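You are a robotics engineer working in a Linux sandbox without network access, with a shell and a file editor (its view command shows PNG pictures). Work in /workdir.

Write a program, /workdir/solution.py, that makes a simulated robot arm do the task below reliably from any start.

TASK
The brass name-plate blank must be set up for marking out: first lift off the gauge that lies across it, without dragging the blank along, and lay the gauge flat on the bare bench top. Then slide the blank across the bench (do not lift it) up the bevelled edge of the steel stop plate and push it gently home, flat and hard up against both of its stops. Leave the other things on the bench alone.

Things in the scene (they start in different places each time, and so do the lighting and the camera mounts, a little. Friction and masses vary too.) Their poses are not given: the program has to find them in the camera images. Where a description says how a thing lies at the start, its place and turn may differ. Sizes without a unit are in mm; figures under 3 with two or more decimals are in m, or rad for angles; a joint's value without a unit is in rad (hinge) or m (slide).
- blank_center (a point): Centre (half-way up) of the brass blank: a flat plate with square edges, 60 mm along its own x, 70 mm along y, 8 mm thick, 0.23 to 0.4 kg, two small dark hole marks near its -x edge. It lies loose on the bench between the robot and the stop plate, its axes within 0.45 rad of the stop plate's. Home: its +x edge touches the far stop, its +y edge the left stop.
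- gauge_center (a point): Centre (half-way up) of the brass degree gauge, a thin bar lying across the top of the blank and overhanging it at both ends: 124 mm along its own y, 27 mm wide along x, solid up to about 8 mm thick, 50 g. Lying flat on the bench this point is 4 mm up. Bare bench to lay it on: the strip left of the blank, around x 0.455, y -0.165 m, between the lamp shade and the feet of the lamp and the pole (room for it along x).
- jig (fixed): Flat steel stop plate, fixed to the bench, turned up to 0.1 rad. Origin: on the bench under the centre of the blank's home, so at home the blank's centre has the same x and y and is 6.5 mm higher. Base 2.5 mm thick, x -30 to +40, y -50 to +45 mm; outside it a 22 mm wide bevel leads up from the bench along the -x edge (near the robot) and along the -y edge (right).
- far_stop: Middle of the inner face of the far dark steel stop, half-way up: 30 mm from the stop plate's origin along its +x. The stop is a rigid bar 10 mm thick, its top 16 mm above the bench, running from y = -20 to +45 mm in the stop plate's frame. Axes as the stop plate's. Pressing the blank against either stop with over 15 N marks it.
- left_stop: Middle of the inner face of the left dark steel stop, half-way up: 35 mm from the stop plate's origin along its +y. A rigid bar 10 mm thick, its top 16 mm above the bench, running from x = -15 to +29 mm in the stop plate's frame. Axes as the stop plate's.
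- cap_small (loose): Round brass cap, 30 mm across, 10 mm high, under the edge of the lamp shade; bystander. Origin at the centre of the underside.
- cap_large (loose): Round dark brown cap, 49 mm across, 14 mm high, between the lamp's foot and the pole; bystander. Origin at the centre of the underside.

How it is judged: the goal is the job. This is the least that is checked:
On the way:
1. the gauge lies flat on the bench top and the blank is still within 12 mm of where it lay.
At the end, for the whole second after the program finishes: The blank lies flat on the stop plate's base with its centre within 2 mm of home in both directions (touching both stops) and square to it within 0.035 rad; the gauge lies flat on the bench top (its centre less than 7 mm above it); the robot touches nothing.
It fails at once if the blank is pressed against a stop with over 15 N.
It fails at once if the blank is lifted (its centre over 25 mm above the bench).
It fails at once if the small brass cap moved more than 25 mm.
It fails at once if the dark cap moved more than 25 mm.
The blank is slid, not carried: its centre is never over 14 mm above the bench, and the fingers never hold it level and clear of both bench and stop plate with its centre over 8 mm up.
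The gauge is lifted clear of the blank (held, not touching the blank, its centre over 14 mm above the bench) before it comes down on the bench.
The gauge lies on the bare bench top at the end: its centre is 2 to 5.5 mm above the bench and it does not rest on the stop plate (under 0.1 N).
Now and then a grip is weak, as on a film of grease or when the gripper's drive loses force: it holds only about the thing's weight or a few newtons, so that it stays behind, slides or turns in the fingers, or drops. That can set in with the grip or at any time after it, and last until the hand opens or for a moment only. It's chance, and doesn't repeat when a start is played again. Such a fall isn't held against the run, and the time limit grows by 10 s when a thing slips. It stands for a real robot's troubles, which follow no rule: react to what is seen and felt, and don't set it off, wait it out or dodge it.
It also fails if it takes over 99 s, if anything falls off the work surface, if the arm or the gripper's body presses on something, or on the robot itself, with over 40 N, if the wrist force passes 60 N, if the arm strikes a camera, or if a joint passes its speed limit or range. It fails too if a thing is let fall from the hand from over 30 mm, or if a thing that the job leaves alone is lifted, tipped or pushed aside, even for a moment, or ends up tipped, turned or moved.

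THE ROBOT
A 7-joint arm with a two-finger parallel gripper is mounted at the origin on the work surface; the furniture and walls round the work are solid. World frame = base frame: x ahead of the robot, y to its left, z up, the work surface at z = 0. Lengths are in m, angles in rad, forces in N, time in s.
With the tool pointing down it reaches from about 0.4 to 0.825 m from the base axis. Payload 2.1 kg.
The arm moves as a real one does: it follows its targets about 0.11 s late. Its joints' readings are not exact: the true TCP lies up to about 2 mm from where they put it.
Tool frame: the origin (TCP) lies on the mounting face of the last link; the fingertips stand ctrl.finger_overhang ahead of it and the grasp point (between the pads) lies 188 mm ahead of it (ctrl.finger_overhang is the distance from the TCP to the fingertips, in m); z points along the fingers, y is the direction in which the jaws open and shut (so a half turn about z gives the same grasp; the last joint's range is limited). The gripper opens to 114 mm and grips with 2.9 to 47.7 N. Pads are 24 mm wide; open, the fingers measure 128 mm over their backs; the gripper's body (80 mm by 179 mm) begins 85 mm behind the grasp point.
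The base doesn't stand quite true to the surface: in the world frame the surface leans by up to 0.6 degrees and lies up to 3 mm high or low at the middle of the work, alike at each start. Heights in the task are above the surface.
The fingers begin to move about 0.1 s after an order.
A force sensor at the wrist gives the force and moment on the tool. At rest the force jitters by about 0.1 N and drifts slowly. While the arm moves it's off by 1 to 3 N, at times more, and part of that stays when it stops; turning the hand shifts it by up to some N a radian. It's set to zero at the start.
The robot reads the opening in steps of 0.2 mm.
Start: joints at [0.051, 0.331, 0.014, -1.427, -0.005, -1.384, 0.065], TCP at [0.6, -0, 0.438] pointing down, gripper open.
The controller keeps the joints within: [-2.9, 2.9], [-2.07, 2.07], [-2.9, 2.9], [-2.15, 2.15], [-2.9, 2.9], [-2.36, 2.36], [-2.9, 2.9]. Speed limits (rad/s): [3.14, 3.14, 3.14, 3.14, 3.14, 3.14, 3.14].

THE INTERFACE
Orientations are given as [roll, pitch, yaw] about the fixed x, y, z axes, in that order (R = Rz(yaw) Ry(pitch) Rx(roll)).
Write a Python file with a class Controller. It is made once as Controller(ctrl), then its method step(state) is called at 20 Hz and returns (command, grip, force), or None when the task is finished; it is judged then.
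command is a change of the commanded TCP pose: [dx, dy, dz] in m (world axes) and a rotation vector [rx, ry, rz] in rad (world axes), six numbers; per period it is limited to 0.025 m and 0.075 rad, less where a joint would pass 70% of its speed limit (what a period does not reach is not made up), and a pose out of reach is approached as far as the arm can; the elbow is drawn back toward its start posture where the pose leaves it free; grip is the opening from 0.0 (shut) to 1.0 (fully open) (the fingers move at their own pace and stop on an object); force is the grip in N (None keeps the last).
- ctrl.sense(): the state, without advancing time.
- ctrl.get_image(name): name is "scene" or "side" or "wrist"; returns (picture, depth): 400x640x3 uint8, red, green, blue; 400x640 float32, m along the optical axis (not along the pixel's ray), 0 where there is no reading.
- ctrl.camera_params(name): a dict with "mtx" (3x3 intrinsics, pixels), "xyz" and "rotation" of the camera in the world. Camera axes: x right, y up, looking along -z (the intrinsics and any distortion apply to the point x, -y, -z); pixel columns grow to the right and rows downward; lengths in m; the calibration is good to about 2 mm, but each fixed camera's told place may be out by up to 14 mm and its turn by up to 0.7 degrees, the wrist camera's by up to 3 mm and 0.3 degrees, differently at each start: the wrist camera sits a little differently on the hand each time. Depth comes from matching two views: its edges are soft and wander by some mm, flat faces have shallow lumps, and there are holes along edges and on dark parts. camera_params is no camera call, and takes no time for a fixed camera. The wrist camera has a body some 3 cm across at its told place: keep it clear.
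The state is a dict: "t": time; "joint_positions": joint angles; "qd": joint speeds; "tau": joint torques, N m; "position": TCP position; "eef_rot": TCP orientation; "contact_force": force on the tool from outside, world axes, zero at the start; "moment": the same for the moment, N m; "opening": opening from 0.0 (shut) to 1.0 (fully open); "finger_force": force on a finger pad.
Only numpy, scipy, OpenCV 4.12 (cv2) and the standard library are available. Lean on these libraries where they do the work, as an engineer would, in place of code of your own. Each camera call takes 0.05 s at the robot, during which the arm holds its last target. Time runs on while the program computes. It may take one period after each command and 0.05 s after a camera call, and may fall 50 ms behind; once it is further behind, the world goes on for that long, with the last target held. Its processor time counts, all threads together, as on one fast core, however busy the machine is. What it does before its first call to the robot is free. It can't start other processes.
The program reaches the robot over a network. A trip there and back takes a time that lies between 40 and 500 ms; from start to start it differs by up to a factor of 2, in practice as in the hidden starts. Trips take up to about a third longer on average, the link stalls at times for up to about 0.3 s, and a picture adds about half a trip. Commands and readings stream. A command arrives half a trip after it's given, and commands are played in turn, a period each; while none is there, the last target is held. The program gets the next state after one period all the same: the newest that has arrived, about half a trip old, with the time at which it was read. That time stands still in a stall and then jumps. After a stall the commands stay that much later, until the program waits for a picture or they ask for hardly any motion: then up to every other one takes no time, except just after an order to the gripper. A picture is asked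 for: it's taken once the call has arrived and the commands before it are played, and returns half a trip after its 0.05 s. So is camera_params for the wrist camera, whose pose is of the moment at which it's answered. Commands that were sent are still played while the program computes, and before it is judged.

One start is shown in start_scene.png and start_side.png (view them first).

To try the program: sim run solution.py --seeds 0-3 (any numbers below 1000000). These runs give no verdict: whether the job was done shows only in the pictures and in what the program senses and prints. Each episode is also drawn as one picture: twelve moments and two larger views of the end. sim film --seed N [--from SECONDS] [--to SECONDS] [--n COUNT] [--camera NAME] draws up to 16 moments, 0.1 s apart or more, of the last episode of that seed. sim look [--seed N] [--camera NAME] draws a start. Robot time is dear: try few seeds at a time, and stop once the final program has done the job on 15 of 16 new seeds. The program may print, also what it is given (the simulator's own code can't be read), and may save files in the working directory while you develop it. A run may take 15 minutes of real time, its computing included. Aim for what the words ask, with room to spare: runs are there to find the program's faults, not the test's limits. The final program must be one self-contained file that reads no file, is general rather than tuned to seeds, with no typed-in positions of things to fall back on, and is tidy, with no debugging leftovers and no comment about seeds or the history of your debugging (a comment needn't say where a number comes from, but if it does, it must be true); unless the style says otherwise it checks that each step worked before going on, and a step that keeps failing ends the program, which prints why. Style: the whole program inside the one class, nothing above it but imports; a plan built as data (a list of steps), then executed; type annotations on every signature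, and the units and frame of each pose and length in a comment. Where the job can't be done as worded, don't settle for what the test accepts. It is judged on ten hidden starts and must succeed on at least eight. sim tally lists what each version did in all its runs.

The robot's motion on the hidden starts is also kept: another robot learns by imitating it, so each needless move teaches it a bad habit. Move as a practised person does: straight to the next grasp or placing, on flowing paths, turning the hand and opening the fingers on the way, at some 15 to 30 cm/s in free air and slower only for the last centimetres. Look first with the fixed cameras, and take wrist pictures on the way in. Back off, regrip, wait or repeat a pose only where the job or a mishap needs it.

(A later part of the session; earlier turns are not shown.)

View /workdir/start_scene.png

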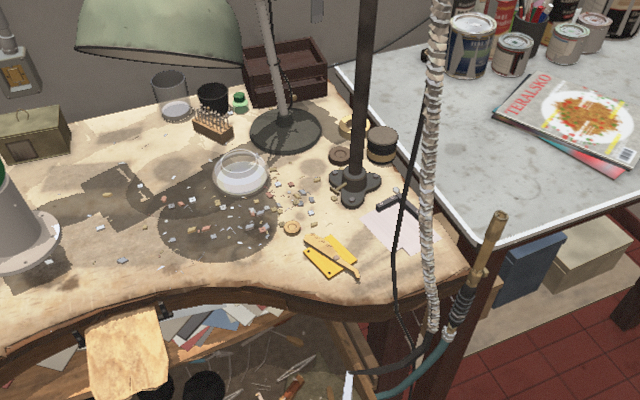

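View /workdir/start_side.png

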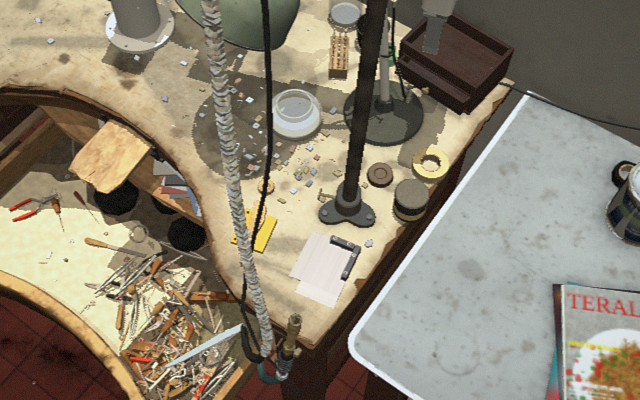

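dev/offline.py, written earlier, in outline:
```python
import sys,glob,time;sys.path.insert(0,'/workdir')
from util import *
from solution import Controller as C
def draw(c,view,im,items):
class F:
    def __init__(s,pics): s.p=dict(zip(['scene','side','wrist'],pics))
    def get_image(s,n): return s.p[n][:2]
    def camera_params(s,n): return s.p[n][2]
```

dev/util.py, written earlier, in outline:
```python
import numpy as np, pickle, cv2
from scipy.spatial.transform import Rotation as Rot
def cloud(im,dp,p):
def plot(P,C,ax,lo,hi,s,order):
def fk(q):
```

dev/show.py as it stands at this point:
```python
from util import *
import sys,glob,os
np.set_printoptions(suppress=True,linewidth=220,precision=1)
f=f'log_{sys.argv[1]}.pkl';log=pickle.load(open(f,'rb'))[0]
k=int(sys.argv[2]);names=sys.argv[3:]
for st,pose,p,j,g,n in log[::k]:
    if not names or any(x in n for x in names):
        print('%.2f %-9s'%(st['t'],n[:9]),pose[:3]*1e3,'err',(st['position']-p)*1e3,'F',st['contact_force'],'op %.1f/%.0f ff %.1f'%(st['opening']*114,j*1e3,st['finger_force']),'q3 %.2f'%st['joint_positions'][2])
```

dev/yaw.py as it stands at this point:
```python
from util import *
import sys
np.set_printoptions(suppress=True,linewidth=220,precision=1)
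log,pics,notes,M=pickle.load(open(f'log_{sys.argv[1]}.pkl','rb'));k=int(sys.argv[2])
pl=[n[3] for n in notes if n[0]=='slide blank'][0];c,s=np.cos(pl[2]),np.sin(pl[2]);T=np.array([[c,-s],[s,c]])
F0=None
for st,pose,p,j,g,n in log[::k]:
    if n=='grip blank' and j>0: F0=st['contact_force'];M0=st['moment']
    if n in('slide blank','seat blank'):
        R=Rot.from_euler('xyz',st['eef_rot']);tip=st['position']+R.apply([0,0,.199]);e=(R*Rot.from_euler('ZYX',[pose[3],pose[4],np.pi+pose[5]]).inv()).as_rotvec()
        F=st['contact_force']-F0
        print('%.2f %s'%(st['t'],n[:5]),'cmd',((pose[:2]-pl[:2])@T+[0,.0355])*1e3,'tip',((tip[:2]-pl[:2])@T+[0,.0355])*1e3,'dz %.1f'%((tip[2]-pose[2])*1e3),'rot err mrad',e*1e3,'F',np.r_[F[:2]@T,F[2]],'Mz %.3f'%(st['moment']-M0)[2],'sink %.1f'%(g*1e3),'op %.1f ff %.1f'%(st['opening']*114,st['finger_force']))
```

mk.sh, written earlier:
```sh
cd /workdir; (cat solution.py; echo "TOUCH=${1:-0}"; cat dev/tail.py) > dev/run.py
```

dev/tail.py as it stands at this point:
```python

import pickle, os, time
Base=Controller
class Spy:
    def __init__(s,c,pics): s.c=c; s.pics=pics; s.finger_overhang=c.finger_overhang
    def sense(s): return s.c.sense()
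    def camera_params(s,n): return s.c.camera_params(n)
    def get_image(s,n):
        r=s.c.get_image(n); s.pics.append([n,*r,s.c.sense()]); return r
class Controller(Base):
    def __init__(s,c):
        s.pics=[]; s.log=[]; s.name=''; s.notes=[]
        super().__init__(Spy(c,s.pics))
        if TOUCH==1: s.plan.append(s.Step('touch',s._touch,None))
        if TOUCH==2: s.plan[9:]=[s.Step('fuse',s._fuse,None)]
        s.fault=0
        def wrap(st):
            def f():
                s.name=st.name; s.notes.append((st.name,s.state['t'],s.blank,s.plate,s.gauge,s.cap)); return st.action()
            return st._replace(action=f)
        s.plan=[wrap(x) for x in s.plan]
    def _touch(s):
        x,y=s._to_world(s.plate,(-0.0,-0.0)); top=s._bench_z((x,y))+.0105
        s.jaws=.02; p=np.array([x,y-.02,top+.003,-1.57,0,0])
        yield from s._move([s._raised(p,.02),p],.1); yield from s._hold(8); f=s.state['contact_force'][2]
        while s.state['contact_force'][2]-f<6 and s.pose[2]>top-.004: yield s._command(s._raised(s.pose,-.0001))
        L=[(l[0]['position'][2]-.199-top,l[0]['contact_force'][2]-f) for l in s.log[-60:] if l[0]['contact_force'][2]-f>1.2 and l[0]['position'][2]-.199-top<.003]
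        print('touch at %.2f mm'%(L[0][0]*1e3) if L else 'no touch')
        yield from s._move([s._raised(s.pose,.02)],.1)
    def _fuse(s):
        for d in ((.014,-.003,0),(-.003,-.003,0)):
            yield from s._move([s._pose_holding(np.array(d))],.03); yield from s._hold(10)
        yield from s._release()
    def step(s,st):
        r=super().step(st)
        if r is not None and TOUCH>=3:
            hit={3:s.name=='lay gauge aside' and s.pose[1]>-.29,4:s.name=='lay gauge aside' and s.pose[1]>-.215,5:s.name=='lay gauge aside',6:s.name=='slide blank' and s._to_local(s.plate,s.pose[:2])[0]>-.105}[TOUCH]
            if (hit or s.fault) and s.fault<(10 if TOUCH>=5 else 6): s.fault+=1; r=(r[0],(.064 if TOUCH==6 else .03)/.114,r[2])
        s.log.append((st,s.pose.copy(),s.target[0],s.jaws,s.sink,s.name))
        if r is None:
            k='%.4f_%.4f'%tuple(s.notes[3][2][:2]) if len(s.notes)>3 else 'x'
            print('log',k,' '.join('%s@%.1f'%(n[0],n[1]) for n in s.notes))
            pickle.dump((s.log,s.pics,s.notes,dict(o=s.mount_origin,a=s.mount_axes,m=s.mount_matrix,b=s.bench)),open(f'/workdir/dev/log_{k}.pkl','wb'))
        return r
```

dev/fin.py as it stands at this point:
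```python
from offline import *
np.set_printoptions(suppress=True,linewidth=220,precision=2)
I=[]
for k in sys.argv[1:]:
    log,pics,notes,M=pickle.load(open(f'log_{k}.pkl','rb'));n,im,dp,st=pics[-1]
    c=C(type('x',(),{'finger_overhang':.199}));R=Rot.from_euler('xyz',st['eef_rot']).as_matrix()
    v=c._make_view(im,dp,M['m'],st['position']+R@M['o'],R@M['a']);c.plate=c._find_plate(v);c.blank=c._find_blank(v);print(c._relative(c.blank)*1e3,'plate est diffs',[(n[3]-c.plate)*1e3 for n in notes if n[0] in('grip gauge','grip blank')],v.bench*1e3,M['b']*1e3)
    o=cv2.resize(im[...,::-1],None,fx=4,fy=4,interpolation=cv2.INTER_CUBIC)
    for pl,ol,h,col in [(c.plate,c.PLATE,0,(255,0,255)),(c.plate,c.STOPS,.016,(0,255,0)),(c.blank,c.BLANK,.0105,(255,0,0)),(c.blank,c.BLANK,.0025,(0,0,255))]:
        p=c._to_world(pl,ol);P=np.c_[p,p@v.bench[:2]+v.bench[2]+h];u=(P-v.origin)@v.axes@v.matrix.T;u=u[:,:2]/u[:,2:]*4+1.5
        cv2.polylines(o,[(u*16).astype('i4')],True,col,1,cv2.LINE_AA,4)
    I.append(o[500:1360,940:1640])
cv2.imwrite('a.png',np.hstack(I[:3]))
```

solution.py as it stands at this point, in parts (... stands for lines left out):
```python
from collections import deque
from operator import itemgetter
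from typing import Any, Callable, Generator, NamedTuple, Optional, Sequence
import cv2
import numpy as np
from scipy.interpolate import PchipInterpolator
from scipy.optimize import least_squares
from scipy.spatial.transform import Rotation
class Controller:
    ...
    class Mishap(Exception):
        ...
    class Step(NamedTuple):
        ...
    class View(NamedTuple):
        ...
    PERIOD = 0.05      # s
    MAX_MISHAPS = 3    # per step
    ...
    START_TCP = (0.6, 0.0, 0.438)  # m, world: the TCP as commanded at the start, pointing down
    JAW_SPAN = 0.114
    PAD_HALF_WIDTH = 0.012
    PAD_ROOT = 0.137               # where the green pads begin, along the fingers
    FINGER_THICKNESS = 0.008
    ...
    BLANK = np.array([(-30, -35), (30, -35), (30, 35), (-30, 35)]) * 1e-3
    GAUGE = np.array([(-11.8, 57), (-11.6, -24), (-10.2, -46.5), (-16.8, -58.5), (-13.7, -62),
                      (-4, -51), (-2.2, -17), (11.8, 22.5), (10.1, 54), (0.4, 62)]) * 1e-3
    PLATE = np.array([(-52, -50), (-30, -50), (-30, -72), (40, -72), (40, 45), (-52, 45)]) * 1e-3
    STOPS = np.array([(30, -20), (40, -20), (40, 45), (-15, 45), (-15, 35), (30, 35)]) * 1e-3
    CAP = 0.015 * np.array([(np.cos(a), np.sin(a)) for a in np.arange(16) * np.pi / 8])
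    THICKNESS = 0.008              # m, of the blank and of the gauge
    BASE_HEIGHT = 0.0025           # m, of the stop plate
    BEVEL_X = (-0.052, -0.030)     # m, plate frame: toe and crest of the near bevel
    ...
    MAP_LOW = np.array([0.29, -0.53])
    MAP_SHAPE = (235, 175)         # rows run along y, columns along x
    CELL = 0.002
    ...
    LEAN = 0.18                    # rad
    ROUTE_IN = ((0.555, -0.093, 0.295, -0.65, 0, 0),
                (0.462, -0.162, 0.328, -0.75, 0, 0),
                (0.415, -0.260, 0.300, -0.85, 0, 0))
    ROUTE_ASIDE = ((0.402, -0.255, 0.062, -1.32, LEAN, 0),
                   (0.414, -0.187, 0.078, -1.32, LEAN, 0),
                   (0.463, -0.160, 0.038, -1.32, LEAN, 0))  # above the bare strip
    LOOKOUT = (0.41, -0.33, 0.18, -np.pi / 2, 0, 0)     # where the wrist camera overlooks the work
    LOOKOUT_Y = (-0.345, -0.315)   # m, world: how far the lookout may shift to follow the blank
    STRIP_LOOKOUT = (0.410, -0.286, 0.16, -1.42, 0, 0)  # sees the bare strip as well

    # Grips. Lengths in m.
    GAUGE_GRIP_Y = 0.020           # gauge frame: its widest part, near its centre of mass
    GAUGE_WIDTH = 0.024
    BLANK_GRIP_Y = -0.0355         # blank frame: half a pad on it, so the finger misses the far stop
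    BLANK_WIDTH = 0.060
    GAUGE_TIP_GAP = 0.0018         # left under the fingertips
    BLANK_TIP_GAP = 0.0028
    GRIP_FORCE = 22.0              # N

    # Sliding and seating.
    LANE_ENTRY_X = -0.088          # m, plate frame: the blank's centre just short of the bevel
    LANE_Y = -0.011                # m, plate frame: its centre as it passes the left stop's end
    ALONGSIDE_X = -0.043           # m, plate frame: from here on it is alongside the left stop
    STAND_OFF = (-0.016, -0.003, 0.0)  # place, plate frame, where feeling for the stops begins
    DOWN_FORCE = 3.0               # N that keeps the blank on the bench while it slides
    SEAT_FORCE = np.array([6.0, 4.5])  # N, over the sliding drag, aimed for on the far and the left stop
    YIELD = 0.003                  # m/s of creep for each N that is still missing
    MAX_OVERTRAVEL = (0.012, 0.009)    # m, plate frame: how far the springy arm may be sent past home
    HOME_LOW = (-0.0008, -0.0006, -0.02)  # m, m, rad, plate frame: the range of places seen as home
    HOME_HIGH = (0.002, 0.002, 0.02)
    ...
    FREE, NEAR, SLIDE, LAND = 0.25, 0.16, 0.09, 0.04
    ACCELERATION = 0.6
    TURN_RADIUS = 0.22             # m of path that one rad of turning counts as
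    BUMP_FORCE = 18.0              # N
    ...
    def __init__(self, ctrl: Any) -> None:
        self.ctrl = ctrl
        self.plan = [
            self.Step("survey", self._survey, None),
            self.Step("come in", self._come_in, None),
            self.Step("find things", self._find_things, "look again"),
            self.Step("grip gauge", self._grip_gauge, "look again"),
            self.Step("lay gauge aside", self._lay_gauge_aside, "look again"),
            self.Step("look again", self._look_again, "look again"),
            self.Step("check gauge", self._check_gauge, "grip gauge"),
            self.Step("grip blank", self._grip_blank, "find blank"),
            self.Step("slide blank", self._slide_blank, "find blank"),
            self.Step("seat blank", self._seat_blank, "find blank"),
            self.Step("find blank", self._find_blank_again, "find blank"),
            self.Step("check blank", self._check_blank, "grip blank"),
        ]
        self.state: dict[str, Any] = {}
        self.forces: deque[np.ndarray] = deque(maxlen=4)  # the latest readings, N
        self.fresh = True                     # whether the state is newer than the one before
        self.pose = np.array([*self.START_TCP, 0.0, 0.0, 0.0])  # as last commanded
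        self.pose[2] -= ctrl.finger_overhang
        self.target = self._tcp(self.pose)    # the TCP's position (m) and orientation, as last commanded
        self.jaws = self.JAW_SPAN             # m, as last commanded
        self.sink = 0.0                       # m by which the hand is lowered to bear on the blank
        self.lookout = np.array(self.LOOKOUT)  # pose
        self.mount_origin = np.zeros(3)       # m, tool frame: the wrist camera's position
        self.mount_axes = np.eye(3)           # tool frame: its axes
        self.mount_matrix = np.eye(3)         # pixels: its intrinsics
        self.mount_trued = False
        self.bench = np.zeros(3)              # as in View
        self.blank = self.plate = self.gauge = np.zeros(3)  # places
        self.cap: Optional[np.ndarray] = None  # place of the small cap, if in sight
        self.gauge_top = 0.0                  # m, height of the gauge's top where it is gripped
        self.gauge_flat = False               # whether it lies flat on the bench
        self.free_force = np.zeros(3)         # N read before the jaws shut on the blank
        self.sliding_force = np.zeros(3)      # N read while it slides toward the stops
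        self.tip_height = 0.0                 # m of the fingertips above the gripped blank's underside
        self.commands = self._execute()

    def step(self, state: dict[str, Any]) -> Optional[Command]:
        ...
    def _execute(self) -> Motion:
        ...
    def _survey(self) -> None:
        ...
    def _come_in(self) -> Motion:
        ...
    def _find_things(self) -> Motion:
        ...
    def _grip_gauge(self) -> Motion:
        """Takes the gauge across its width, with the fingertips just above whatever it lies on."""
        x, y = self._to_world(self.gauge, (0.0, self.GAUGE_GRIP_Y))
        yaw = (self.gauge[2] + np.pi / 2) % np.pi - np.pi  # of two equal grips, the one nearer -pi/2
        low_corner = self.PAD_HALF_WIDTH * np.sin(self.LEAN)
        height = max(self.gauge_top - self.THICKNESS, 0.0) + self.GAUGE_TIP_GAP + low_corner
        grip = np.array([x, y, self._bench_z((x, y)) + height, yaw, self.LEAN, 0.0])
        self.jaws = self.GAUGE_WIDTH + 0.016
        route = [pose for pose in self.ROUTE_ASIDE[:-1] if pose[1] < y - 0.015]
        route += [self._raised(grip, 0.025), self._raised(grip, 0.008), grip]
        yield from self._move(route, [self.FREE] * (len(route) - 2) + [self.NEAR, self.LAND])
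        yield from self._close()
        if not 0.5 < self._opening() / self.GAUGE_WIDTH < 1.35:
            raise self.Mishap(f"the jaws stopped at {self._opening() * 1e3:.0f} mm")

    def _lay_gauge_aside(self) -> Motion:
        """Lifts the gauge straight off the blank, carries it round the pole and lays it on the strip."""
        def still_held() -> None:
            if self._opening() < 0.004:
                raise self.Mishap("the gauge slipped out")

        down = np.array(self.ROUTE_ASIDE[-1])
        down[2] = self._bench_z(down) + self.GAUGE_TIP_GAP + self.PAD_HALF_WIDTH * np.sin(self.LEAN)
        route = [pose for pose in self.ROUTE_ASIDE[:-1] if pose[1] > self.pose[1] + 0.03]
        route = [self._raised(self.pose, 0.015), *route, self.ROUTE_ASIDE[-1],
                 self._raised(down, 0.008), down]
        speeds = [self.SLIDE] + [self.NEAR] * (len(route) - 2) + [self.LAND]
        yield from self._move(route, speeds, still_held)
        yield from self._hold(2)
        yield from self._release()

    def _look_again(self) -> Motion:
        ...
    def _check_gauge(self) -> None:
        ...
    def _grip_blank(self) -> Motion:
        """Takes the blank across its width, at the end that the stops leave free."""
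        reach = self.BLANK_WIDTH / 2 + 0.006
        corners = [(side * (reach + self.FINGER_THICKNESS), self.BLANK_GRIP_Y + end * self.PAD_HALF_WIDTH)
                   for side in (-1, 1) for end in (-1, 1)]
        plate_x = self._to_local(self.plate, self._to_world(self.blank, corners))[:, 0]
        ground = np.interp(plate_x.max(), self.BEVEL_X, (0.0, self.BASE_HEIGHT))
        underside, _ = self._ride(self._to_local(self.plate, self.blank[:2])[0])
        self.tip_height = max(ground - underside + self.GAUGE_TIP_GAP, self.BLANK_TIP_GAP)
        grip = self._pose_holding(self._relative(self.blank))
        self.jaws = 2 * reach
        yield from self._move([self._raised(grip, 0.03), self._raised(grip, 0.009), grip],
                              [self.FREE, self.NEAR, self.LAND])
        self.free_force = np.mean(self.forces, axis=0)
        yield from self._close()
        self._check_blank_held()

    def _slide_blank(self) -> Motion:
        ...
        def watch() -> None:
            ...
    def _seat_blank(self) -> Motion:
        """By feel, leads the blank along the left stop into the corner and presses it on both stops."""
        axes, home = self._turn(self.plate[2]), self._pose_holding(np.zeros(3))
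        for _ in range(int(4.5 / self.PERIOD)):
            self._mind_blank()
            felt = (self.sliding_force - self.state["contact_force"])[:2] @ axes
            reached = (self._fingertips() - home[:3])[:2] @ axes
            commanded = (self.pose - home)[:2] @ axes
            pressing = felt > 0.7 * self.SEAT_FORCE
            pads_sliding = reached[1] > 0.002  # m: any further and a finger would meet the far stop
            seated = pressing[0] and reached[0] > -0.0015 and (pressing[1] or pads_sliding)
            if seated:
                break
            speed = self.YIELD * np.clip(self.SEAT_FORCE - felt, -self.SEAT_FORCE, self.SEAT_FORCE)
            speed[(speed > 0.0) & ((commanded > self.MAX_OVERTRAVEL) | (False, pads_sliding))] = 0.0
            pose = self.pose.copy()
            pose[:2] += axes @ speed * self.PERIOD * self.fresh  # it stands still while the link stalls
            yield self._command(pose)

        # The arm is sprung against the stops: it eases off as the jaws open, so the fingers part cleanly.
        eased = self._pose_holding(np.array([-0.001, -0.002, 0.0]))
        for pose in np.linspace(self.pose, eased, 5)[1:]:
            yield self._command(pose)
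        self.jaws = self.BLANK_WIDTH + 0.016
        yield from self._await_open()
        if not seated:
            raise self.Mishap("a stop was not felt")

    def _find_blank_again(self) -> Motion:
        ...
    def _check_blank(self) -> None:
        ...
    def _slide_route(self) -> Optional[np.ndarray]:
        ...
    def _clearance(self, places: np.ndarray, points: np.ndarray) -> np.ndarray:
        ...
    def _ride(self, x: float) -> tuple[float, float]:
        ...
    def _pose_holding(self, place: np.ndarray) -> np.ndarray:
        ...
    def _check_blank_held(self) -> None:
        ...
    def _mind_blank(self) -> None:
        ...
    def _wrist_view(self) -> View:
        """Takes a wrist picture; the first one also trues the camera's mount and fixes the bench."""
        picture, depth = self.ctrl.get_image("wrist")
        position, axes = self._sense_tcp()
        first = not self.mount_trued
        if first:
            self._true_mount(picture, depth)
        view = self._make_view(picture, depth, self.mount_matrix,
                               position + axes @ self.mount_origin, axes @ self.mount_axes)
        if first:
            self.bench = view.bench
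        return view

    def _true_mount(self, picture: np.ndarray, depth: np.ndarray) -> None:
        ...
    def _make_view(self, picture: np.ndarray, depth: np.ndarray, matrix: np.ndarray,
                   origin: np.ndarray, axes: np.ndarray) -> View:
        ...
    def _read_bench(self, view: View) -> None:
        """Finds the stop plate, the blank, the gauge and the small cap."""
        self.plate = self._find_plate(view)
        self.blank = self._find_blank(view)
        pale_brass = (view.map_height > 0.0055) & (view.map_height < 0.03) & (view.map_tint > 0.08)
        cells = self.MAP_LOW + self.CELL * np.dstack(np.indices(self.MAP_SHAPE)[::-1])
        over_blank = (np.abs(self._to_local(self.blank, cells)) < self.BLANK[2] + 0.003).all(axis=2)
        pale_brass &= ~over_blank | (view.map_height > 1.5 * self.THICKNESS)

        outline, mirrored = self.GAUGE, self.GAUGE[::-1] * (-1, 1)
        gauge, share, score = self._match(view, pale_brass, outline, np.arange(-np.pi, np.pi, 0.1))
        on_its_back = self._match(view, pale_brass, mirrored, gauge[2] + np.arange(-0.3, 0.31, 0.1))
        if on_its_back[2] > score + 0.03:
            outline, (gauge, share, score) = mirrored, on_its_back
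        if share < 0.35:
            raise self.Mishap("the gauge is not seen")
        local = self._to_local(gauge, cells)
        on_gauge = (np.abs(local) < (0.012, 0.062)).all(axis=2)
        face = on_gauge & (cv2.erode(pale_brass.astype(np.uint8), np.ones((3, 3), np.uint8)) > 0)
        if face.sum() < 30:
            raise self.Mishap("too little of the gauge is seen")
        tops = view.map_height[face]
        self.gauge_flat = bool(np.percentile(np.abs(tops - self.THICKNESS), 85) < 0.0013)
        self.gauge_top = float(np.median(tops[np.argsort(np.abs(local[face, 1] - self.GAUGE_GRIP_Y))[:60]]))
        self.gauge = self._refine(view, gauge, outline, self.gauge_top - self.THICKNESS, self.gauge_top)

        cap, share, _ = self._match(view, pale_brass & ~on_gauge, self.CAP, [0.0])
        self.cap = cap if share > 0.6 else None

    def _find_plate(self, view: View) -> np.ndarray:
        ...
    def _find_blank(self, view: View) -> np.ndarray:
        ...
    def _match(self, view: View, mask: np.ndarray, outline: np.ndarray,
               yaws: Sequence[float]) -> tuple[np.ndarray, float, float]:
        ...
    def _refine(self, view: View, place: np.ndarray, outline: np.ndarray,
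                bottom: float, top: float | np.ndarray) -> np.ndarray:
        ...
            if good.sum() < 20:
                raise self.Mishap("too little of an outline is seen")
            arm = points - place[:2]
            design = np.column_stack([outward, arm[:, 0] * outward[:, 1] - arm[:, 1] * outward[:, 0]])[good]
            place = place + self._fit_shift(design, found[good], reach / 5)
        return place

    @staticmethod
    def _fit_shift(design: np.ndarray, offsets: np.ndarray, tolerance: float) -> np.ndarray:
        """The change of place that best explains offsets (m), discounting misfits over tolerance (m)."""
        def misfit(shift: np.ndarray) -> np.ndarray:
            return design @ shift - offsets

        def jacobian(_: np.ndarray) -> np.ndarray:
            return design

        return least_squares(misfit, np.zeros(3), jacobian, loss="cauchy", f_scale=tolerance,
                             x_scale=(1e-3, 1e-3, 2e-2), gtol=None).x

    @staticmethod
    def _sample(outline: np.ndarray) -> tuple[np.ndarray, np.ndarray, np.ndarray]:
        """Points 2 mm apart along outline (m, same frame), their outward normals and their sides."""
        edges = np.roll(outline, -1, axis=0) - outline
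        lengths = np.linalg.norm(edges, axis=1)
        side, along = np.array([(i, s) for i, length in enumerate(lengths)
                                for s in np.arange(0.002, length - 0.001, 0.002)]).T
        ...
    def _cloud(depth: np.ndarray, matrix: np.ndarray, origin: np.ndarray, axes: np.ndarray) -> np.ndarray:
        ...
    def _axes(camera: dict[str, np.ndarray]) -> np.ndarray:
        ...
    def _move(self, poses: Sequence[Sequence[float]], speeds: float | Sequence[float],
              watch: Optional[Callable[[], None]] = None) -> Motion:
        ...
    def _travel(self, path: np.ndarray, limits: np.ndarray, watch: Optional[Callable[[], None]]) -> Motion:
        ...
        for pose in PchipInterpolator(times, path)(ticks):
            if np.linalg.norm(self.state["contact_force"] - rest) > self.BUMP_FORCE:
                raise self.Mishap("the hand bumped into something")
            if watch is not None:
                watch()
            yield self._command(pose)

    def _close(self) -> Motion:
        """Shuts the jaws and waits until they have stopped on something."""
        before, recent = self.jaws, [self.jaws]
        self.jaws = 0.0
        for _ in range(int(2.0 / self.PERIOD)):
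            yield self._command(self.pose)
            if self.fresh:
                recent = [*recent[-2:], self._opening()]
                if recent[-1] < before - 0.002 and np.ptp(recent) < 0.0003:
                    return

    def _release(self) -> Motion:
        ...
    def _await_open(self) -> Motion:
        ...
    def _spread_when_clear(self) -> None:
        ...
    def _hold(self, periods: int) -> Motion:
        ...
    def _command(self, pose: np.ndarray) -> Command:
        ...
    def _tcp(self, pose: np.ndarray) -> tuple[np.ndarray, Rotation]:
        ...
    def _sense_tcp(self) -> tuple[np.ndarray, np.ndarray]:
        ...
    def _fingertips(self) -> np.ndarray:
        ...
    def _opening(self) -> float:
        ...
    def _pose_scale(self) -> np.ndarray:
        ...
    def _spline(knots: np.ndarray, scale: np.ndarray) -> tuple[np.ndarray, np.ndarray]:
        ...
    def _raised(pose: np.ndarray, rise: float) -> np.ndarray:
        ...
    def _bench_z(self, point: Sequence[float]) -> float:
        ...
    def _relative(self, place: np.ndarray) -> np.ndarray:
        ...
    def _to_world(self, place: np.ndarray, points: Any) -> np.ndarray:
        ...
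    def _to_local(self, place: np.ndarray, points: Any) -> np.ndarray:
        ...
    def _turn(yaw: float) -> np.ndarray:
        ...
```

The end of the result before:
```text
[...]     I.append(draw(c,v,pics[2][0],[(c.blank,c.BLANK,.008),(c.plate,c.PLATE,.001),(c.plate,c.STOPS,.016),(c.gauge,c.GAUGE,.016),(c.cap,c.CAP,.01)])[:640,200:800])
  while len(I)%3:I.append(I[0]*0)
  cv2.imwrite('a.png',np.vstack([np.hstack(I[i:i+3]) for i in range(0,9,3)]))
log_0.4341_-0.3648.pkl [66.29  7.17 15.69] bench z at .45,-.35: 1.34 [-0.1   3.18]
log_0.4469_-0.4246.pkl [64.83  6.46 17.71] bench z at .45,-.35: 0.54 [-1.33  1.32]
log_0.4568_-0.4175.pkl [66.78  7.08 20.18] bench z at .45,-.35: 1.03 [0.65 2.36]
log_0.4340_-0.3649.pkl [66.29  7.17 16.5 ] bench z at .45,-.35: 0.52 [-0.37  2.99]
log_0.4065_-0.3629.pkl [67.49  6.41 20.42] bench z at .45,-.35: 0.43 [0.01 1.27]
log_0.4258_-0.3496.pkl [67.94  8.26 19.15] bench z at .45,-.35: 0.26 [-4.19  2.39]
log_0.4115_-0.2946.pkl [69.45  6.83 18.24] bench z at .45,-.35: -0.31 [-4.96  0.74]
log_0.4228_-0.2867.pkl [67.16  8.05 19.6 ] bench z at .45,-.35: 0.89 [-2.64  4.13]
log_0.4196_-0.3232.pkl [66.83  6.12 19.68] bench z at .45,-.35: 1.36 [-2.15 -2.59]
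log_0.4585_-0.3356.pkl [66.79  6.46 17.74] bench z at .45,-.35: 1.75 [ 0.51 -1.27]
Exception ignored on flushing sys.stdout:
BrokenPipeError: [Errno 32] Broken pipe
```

```bash
cd /workdir/dev && cat > hz.py <<'E'
from offline import *
import os
np.set_printoptions(suppress=True,linewidth=220,precision=2)
for f in sorted(glob.glob('log_*.pkl'),key=os.path.getmtime):
    log,pics,notes,M=pickle.load(open(f,'rb'))
    out=[]
    for n,im,dp,st in pics:
        if n!='wrist':continue
        c=C(type('x',(),{'finger_overhang':.199}));R=Rot.from_euler('xyz',st['eef_rot']).as_matrix()
        v=c._make_view(im,dp,M['m'],st['position']+R@M['o'],R@M['a'])
        out.append('h%.0f:%.2f'%((st['position'][2]-.199)*1e3,v.bench@[.48,-.36,1]*1e3))
    L=[(l[0]['position'][2]-.199,l[0]['contact_force'][2]) for l in log if l[5]=='touch']
    t=''
    if L:
        L=np.array(L);i=np.argmin(L[:,0]);t='touch z-10.5: %.2f F %.1f'%(L[i,0]*1e3-10.5,L[i,1])
    print(f,'oz %.1f'%(M['o'][2]*1e3),' '.join(out),t)
E
python hz.py
```

View /workdir/dev/a.png

```text
log_0.4341_-0.3648.pkl oz 15.7 h180:1.31 h179:3.05 h180:2.49 h180:2.56 h180:2.56 
log_0.4469_-0.4246.pkl oz 17.7 h180:0.48 h140:1.55 h89:1.33 touch z-10.5: -0.35 F 6.4
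log_0.4568_-0.4175.pkl oz 20.2 h180:1.02 h140:1.87 h89:1.54 touch z-10.5: -0.34 F 5.9
log_0.4340_-0.3649.pkl oz 16.5 h180:0.48 h160:2.26 
log_0.4065_-0.3629.pkl oz 20.4 h180:0.41 h159:1.79 h160:1.20 h89:1.21 
log_0.4258_-0.3496.pkl oz 19.1 h180:0.11 h160:1.23 h89:1.45 
log_0.4115_-0.2946.pkl oz 18.2 h179:-0.46 h160:0.46 h89:0.84 
log_0.4228_-0.2867.pkl oz 19.6 h180:0.77 h160:1.51 h89:1.70 
log_0.4196_-0.3232.pkl oz 19.7 h180:1.32 h160:2.24 h89:1.58 
log_0.4585_-0.3356.pkl oz 17.7 h179:1.78 h160:2.85 h180:2.71 h180:2.64 h180:2.69
```

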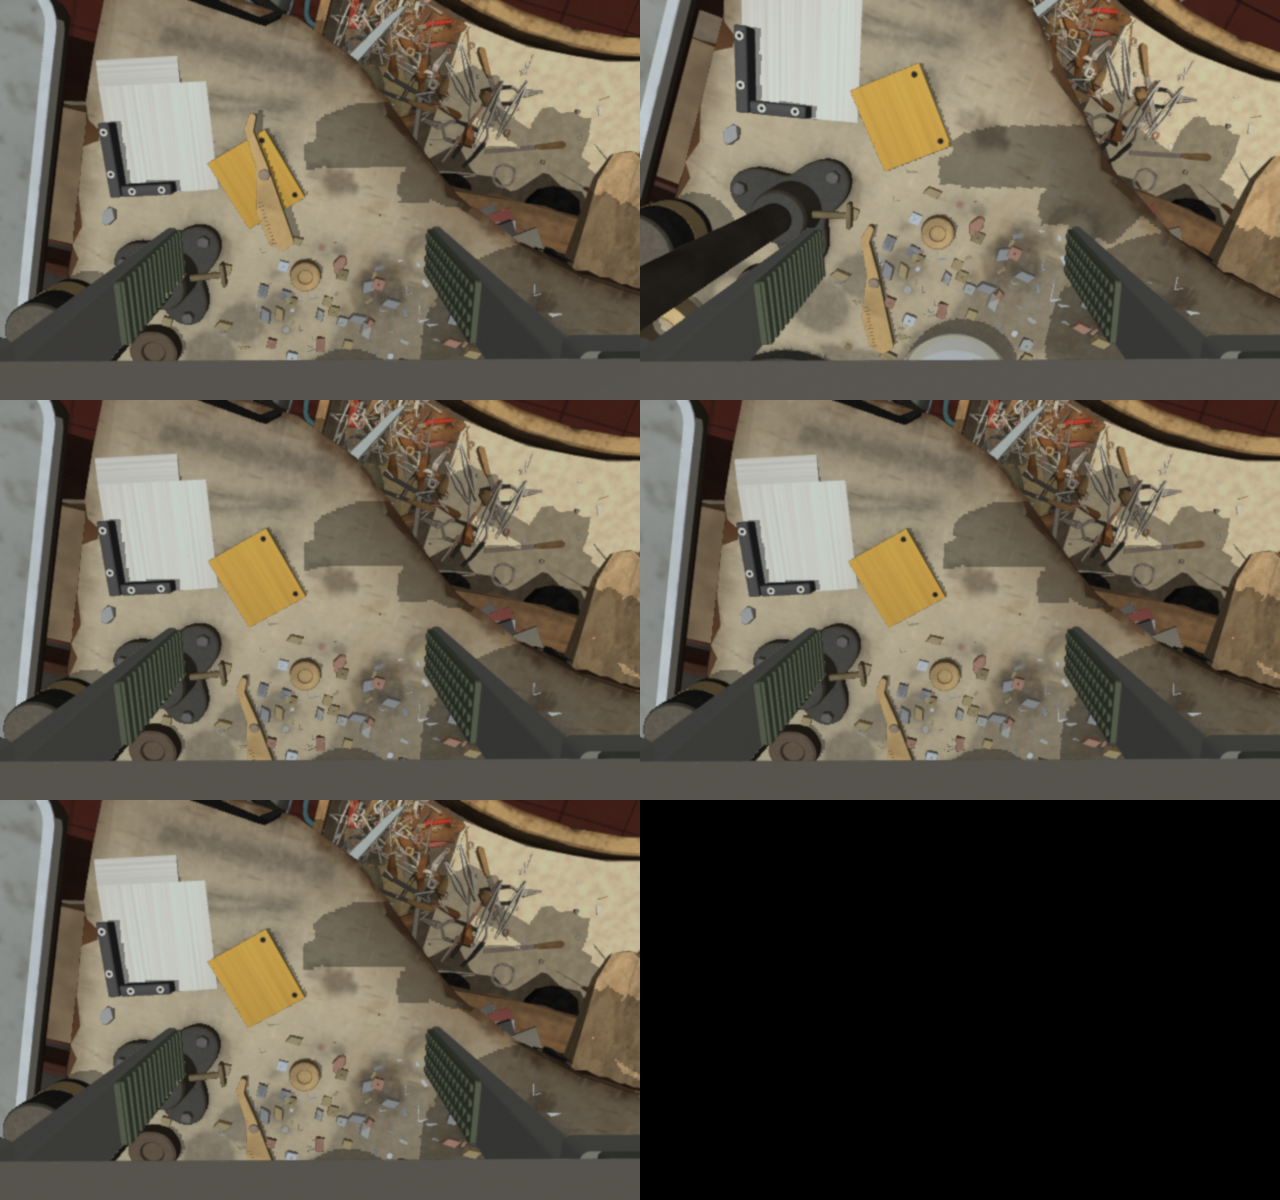

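```bash
cd /workdir && cp solution.py dev/sol_v17.py && python - <<'E'
s=open('solution.py').read()
def rep(a,b):
    global s
    assert s.count(a)==1,(a,s.count(a))
    s=s.replace(a,b)
rep("""    GAUGE_TIP_GAP = 0.0018         # left under the fingertips
    BLANK_TIP_GAP = 0.0028
""","""    TIP_GAP = 0.0007               # the least that is left under the fingertips
    SLIDING_TIP_GAP = 0.002        # enough for the leading finger to pass over the bevel
""")
s=s.replace("self.GAUGE_TIP_GAP","self.TIP_GAP").replace("self.BLANK_TIP_GAP","self.SLIDING_TIP_GAP")
rep("""        self.bench = np.zeros(3)              # as in View
""","""        self.bench = np.zeros(3)              # as in View
        self.bare = np.zeros(self.MAP_SHAPE, bool)  # the map's cells that were last seen as bare bench
""")
rep("""        yield from self._move(route, [self.FREE] * (len(route) - 2) + [self.NEAR, self.LAND])
        yield from self._close()
""","""        yield from self._move(route, [self.FREE] * (len(route) - 2) + [self.NEAR, self.LAND])
        yield from self._close(self._true_bench)
""")
rep("""        yield from self._close()
        self._check_blank_held()
""","""        yield from self._close()
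        if self._opening() < self.BLANK_WIDTH / 2:
            self.bench[2] -= 0.001  # m: the fingers rode over it, so the next try goes lower
        self._check_blank_held()
""")
rep("""        eased = self._pose_holding(np.array([-0.001, -0.002, 0.0]))
""","""        eased = self._pose_holding(np.array([-0.001, -0.002, 0.0]))
        self.sink = 0.0
""")
rep("""        if first:
            self.bench = view.bench
        return view
""","""        if first:
            self.bench = view.bench.copy()
        return view

    def _true_bench(self) -> None:
        \"\"\"Corrects the bench's height with a picture from close by, where depth errs the least.\"\"\"
        view = self._wrist_view()
        change = view.bench - self.bench
        errors = (view.map_height + self._cells() @ change[:2] + change[2])[self.bare]
        errors = errors[np.abs(errors) < 0.004]
        if len(errors) > 300:
            self.bench[2] += np.median(errors)
""")
rep("""        cells = self.MAP_LOW + self.CELL * np.dstack(np.indices(self.MAP_SHAPE)[::-1])
""","""        self.bare = np.abs(view.map_height) < 0.001
        cells = self._cells()
""")
rep("""    @staticmethod
    def _cloud(""","""    def _cells(self) -> np.ndarray:
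        \"\"\"The x, y (m, world) of each cell of the map.\"\"\"
        return self.MAP_LOW + self.CELL * np.dstack(np.indices(self.MAP_SHAPE)[::-1])

    @staticmethod
    def _cloud(""")
rep("""    def _close(self) -> Motion:
        \"\"\"Shuts the jaws and waits until they have stopped on something.\"\"\"
        before, recent = self.jaws, [self.jaws]
        self.jaws = 0.0
""","""    def _close(self, meanwhile: Optional[Callable[[], None]] = None) -> Motion:
        \"\"\"Shuts the jaws and waits until they have stopped, calling meanwhile once the arm is at rest.\"\"\"
        before, recent = self.jaws, [self.jaws]
        self.jaws = 0.0
        yield from self._hold(4)
        if meanwhile is not None:
            meanwhile()
""")
open('solution.py','w').write(s)
t=open('dev/tail.py').read()
if '_true_bench' not in t:
    t=t.replace("    def _touch(s):","    def _true_bench(s):\n        b=s._bench_z((.48,-.36)); super()._true_bench(); print('bench %.2f -> %.2f'%(b*1e3,s._bench_z((.48,-.36))*1e3))\n    def _touch(s):")
    open('dev/tail.py','w').write(t)
E
sh dev/mk.sh 1 && sim run dev/run.py --seeds 107,2,9 | grep -v drawn
```

```text
seed 107: ran (24.98 s, 0.63 s of it while the program computed)
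  peaks (forces smoothed over 0.04 s; joint_speed as a share of its limit): {'wrist_N': 7.21, 'joint_speed': 0.25}
  printed:
    bench 1.78 -> 1.30
    The blank is seen +0.3 mm, +1.0 mm, -0.000 rad from home.
    touch at -1.59 mm
    Done: the gauge lies aside and the blank is home.
    log 0.4585_-0.3356 survey@0.0 come in@0.2 find things@3.3 grip gauge@3.6 lay gauge aside@5.8 look again@8.4 check gauge@10.3 grip blank@10.3 slide blank@12.6 seat blank@15.4 find blank@17.6 check blank@18.7 touch@18.7
seed 2: ran (24.91 s, 0.64 s of it while the program computed)
  peaks (forces smoothed over 0.04 s; joint_speed as a share of its limit): {'wrist_N': 8.36, 'joint_speed': 0.45}
  printed:
    bench -0.46 -> 0.04
    The blank is seen +0.3 mm, +0.6 mm, +0.003 rad from home.
    touch at -0.07 mm
    Done: the gauge lies aside and the blank is home.
    log 0.4115_-0.2946 survey@0.0 come in@0.3 find things@3.3 grip gauge@3.6 lay gauge aside@6.0 look again@9.0 check gauge@10.9 grip blank@10.9 slide blank@13.1 seat blank@15.8 find blank@18.2 check blank@19.4 touch@19.4
seed 9: ran (24.07 s, 0.58 s of it while the program computed)
  peaks (forces smoothed over 0.04 s; joint_speed as a share of its limit): {'wrist_N': 10.07, 'joint_speed': 0.26}
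  printed:
    bench 1.32 -> 0.99
    The blank is seen +0.1 mm, +0.6 mm, -0.004 rad from home.
    touch at -1.12 mm
    Done: the gauge lies aside and the blank is home.
    log 0.4196_-0.3232 survey@0.0 come in@0.2 find things@3.2 grip gauge@3.5 lay gauge aside@5.5 look again@8.1 check gauge@10.0 grip blank@10.0 slide blank@12.0 seat blank@14.5 find blank@17.0 check blank@18.0 touch@18.0
3 run
```

```bash
cd /workdir/dev && cat > pk.py <<'E'
from util import *
import sys
np.set_printoptions(suppress=True,linewidth=220,precision=1)
for k in sys.argv[1:]:
    log=pickle.load(open(f'log_{k}.pkl','rb'))[0];print(k)
    for n in dict.fromkeys(l[5] for l in log):
        F=np.array([l[0]['contact_force'] for l in log if l[5]==n]);o=[l[0]['opening']*114 for l in log if l[5]==n]
        print('  %-16s'%n,F.min(0),F.max(0),'op %.1f..%.1f'%(min(o),max(o)))
E
python pk.py 0.4585_-0.3356 0.4115_-0.2946 0.4196_-0.3232; python show.py 0.4115_-0.2946 1 'grip gauge' 'lay gauge' | sed -n 28,60p; python yaw.py 0.4196_-0.3232 3 | cut -c1-200 | tail -20
```

```text
0.4585_-0.3356
  come in          [-3.  -1.4 -1.8] [1.6 1.7 1.8] op 114.1..114.1
  find things      [-2.7  0.8 -0.5] [-2.   1.2  0.6] op 114.1..114.1
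  grip gauge       [-3.  -1.6 -1.9] [-0.   1.9  1.7] op 23.9..114.1
  lay gauge aside  [-2.8 -1.2 -1.4] [-0.5  1.4  4.4] op 23.9..24.1
  look again       [-3.3 -1.2 -1.7] [-0.5  1.7  0.7] op 27.5..113.9
  grip blank       [-3.2 -1.1 -0.9] [-0.1  1.6  1.4] op 59.0..114.1
  slide blank      [-3.8 -0.6 -1.2] [-0.7  2.9  7.3] op 59.0..59.2
  seat blank       [-6.5 -5.4 -1.6] [-1.9  1.   3.8] op 59.0..68.5
  find blank       [-2.9 -1.6 -1.7] [-1.4  1.5  0.5] op 73.3..110.8
  touch            [-2.8 -0.  -0.8] [-0.8  1.7  7.2] op 20.0..114.1
0.4115_-0.2946
  come in          [-2.8 -2.4 -1.7] [1.1 0.7 1.8] op 114.1..114.1
  find things      [-1.7 -1.7  0.2] [-1.2 -1.   0.2] op 114.1..114.1
  grip gauge       [-3.9 -1.3 -2.1] [-1.2  1.2  2.8] op 24.3..114.1
  lay gauge aside  [-3.2 -2.  -1.8] [-0.1  0.5  5.2] op 24.3..24.3
  look again       [-2.1 -2.8 -1.3] [0.8 0.1 1.5] op 26.5..113.0
  grip blank       [-2.5 -2.  -0.7] [-0.7  0.1  2.3] op 59.4..114.1
  slide blank      [-3.5 -1.1 -1.8] [-0.9  2.2  8.3] op 59.4..59.6
  seat blank       [-7.9 -6.8 -0.5] [-1.6 -0.1  4.8] op 59.4..66.8
  find blank       [-2.2 -1.6 -1.5] [-0.4  0.3  1.9] op 72.4..98.5
  touch            [-2.4 -1.7 -0.6] [-0.8  0.2  7. ] op 20.0..114.1
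0.4196_-0.3232
  come in          [-2.9 -2.8 -1.5] [0.8 0.3 1.7] op 114.1..114.1
  find things      [-2.7 -1.6 -0.7] [-2.4 -0.9 -0.5] op 114.1..114.1
  grip gauge       [-3.3 -2.3 -1.2] [-1.6 -0.2  2.2] op 24.1..114.1
  lay gauge aside  [-3.7 -2.4 -2.3] [-0.9 -0.5  3.8] op 24.1..24.1
  look again       [-3.7 -3.4 -2.3] [-0.4 -0.8  0.8] op 25.6..113.9
  grip blank       [-3.3 -2.8 -1.1] [-1.  -0.7  0.8] op 59.4..114.1
  slide blank      [-5.  -2.3 -0.1] [-1.9  1.6 10.3] op 59.4..59.4
  seat blank       [-7.6 -7.6 -1.2] [-2.6 -1.7  5.5] op 59.4..66.8
  find blank       [-3.9 -3.8 -1.5] [-1.   1.1  0.2] op 72.4..112.3
  touch            [-4.6 -2.5 -1.1] [-2.1 -0.2  6.8] op 20.0..114.1
5.24 grip gaug [ 421.8 -274.6   13.2] err [ 0.6  1.1 16.2] F [-2.2 -0.  -1. ] op 39.9/40 ff 0.0 q3 -0.20
5.29 grip gaug [ 421.8 -274.6   11.4] err [ 0.5  1.  12.9] F [-2.4  0.3 -1.1] op 39.9/40 ff 0.0 q3 -0.19
5.34 grip gaug [ 421.8 -274.6   10.7] err [ 0.5  0.9 10. ] F [-2.4 -0.3 -0.5] op 39.9/40 ff 0.0 q3 -0.19
5.39 grip gaug [ 421.8 -274.6   10.7] err [0.4 0.6 7.4] F [-2.6  0.3 -0.6] op 39.9/0 ff 0.0 q3 -0.18
5.44 grip gaug [ 421.8 -274.6   10.7] err [0.4 0.4 5.1] F [-2.6  0.   0.1] op 39.9/0 ff 0.0 q3 -0.18
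5.49 grip gaug [ 421.8 -274.6   10.7] err [0.3 0.3 3.1] F [-2.5 -0.1 -0.2] op 39.9/0 ff 0.0 q3 -0.18
5.53 grip gaug [ 421.8 -274.6   10.7] err [0.2 0.2 1.7] F [-2.8 -0.1 -0.2] op 39.9/0 ff 0.0 q3 -0.17
5.59 grip gaug [ 421.8 -274.6   10.7] err [0.2 0.2 0.4] F [-2.6  0.1 -0.3] op 39.9/0 ff 0.0 q3 -0.17
5.86 grip gaug [ 421.8 -274.6   10.7] err [ 0.1 -0.1 -0.6] F [-2.4 -0.5  2.6] op 24.3/0 ff 21.8 q3 -0.16
5.91 grip gaug [ 421.8 -274.6   10.7] err [ 0.1 -0.1 -0.7] F [-2.1 -0.1  2.8] op 24.3/0 ff 21.8 q3 -0.16
5.96 lay gauge [ 421.8 -274.6   11.5] err [ 0.1 -0.1 -1.4] F [-2.3 -0.2  2.9] op 24.3/0 ff 21.8 q3 -0.16
6.01 lay gauge [ 421.8 -274.6   13.6] err [ 0.2 -0.1 -3.6] F [-2.5 -0.4  3.7] op 24.3/0 ff 21.8 q3 -0.16
6.06 lay gauge [ 421.8 -274.6   17.3] err [ 0.2 -0.1 -7.3] F [-2.4 -0.6  4.8] op 24.3/0 ff 21.8 q3 -0.16
6.11 lay gauge [ 421.8 -274.6   21.8] err [  0.3  -0.2 -11.8] F [-2.3 -0.4  5.2] op 24.3/0 ff 21.8 q3 -0.16
6.16 lay gauge [ 421.8 -274.6   26.2] err [  0.2  -0.2 -16.2] F [-2.2 -0.1  3.5] op 24.3/0 ff 21.8 q3 -0.15
6.21 lay gauge [ 421.7 -274.    31.3] err [  0.   -0.5 -21.2] F [-2.5  0.  -0.7] op 24.3/0 ff 21.8 q3 -0.15
6.26 lay gauge [ 421.5 -272.4   36.4] err [ -0.7  -1.5 -24.9] F [-1.5 -1.3 -0.9] op 24.3/0 ff 21.8 q3 -0.15
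6.31 lay gauge [ 421.2 -270.2   40.8] err [ -2.2  -2.8 -26.7] F [-2.  -0.1 -1.3] op 24.3/0 ff 21.8 q3 -0.15
6.36 lay gauge [ 420.9 -267.7   44.4] err [ -3.6  -4.4 -26.7] F [-3.2  0.5 -1.4] op 24.3/0 ff 21.8 q3 -0.15
6.41 lay gauge [ 420.6 -265.1   47.4] err [ -4.3  -6.4 -25.1] F [-2.6 -0.6 -1.3] op 24.3/0 ff 21.8 q3 -0.15
6.46 lay gauge [ 420.3 -262.5   50.1] err [ -4.8  -8.7 -22.4] F [-2.2 -0.  -0.5] op 24.3/0 ff 21.8 q3 -0.15
6.51 lay gauge [ 420.  -259.8   52.5] err [ -5.3 -10.8 -19.4] F [-2.1 -0.8 -0.2] op 24.3/0 ff 21.8 q3 -0.14
6.56 lay gauge [ 419.7 -257.    54.7] err [ -5.6 -12.3 -16.7] F [-1.2 -1.  -1.1] op 24.3/0 ff 21.8 q3 -0.14
6.61 lay gauge [ 419.3 -254.2   56.8] err [ -5.6 -13.2 -14.6] F [-2.3 -1.3 -1.6] op 24.3/0 ff 21.8 q3 -0.13
6.65 lay gauge [ 419.  -251.3   58.6] err [ -5.7 -14.  -13.6] F [-2.5 -1.3 -1.8] op 24.3/0 ff 21.8 q3 -0.12
6.71 lay gauge [ 418.7 -248.3   60.4] err [ -5.3 -13.6 -12. ] F [-0.9 -0.4 -1.6] op 24.3/0 ff 21.8 q3 -0.12
6.76 lay gauge [ 418.4 -245.3   62.1] err [ -5.1 -13.7 -11.2] F [-1.1 -0.7 -0.8] op 24.3/0 ff 21.8 q3 -0.11
6.81 lay gauge [ 418.  -242.3   63.7] err [ -5.  -13.9 -10.5] F [-0.5 -0.1  0.3] op 24.3/0 ff 21.8 q3 -0.10
6.86 lay gauge [ 417.7 -239.2   65.1] err [ -5.  -14.3  -9.9] F [-1.4 -0.3 -0.2] op 24.3/0 ff 21.8 q3 -0.09
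6.91 lay gauge [ 417.4 -236.    66.6] err [ -5.  -14.9  -9.3] F [-2.6 -0.5  0. ] op 24.3/0 ff 21.8 q3 -0.09
6.96 lay gauge [ 417.1 -232.8   67.9] err [ -4.9 -15.5  -8.7] F [-1.6 -0.4 -0.5] op 24.3/0 ff 21.8 q3 -0.08
7.01 lay gauge [ 416.7 -229.5   69.2] err [ -4.8 -16.3  -8.1] F [-1.3 -0.8 -0.6] op 24.3/0 ff 21.8 q3 -0.07
7.06 lay gauge [ 416.4 -226.1   70.4] err [ -4.7 -17.3  -7.4] F [-1.7 -0.6 -0.8] op 24.3/0 ff 21.8 q3 -0.07
13.99 slide cmd [-36.6 -10.8] tip [-49.1 -11.7] dz -0.8 rot err mrad [  2.2 -17.2  -2.8] F [-1.3  0.8  0.5] Mz 0.006 sink -0.3 op 59.4 ff 22.0
14.14 slide cmd [-28.5  -8.7] tip [-40.2 -11.2] dz -0.5 rot err mrad [  1.5 -14.5  -1.1] F [-1.3  0.7  0.9] Mz 0.027 sink -0.2 op 59.4 ff 22.0
14.28 slide cmd [-21.8  -5.8] tip [-32.2  -9.9] dz -0.4 rot err mrad [ 0.3 -4.1 -0.3] F [-1.2  0.3 -0. ] Mz 0.010 sink -0.1 op 59.4 ff 22.0
14.43 slide cmd [-16.7  -3.4] tip [-24.3  -6.9] dz -0.3 rot err mrad [ 0.1 -1.   0.2] F [-0.5 -0.1  0.6] Mz 0.002 sink -0.0 op 59.4 ff 22.0
14.59 seat  cmd [-14.2  -1.7] tip [-18.4  -4.2] dz -0.3 rot err mrad [-0.2 -0.4  0.2] F [-0.9 -0.1  0.7] Mz -0.001 sink 0.1 op 59.4 ff 22.0
14.74 seat  cmd [-11.7   0.3] tip [-15.2  -2.6] dz -0.3 rot err mrad [-0.4 -0.3  0. ] F [-1.2 -0.2  0.6] Mz 0.013 sink 0.1 op 59.4 ff 22.0
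14.89 seat  cmd [-9.3  2.2] tip [-12.8  -1. ] dz -0.3 rot err mrad [-0.7 -0.3 -0.5] F [-1.2  0.1  1. ] Mz 0.006 sink 0.2 op 59.4 ff 22.0
15.04 seat  cmd [-6.8  4.1] tip [-11.6  -0.6] dz -0.2 rot err mrad [-4.6  2.8  2.3] F [-1.4 -0.1  1.1] Mz 0.026 sink 0.3 op 59.4 ff 22.0
15.19 seat  cmd [-4.4  5.5] tip [-7.5 -0.6] dz -0.3 rot err mrad [-8.8 -2.9  1.9] F [-1.1 -2.1  0.2] Mz 0.043 sink 0.4 op 59.4 ff 22.0
15.33 seat  cmd [-1.9  6.2] tip [-7.6 -0.6] dz -0.2 rot err mrad [-8.7 -1.1 -3.8] F [-1.  -2.9 -1. ] Mz 0.023 sink 0.5 op 59.4 ff 22.0
15.49 seat  cmd [0.  6.1] tip [-6.7 -0.5] dz -0.2 rot err mrad [-8.8  1.4 -3.5] F [-2.8 -5.2 -0.6] Mz 0.137 sink 0.6 op 59.4 ff 22.0
15.64 seat  cmd [2.  5.7] tip [-4.5 -0.6] dz -0.2 rot err mrad [-9.   1.2 -3.4] F [-2.1 -5.4  0.2] Mz 0.146 sink 0.7 op 59.4 ff 22.0
15.79 seat  cmd [4.  5.5] tip [-2.4 -0.6] dz -0.2 rot err mrad [-8.7  1.  -3.1] F [-2.1 -4.7  0.3] Mz 0.135 sink 0.8 op 59.4 ff 22.0
15.94 seat  cmd [6.  5.4] tip [-0.2 -0.6] dz -0.3 rot err mrad [-8.3  0.9 -2.8] F [-2.5 -4.5  0.6] Mz 0.151 sink 0.9 op 59.4 ff 22.0
16.09 seat  cmd [7.5 5.5] tip [ 0.8 -0.6] dz -0.3 rot err mrad [-7.6  3.2 -2.4] F [-4. -4.  2.] Mz 0.200 sink 0.9 op 59.4 ff 22.0
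16.23 seat  cmd [8.6 5.6] tip [ 0.9 -0.6] dz -0.2 rot err mrad [-6.7  6.8 -2.1] F [-4.4 -4.2  1.9] Mz 0.226 sink 1.0 op 59.4 ff 22.0
16.39 seat  cmd [9.5 5.6] tip [ 0.9 -0.6] dz -0.1 rot err mrad [-6.3  9.7 -1.9] F [-4.6 -4.5  2.2] Mz 0.242 sink 1.0 op 59.4 ff 22.0
16.54 seat  cmd [4.4 1.8] tip [ 0.9 -0.6] dz -0.1 rot err mrad [-6.1 11.8 -1.7] F [-5.2 -4.9  2.7] Mz 0.273 sink 0.0 op 59.4 ff 22.0
16.69 seat  cmd [-1. -2.] tip [ 0.9 -0.6] dz -0.1 rot err mrad [-4.1 11.2 -0.9] F [-4.3 -2.8  3.3] Mz 0.248 sink 0.0 op 59.4 ff 22.0
16.84 seat  cmd [-1. -2.] tip [ 0.9 -0.7] dz -0.4 rot err mrad [ 1.8  4.  -0.1] F [-2.2 -0.4  5.2] Mz 0.088 sink 0.0 op 59.4 ff 22.0
```

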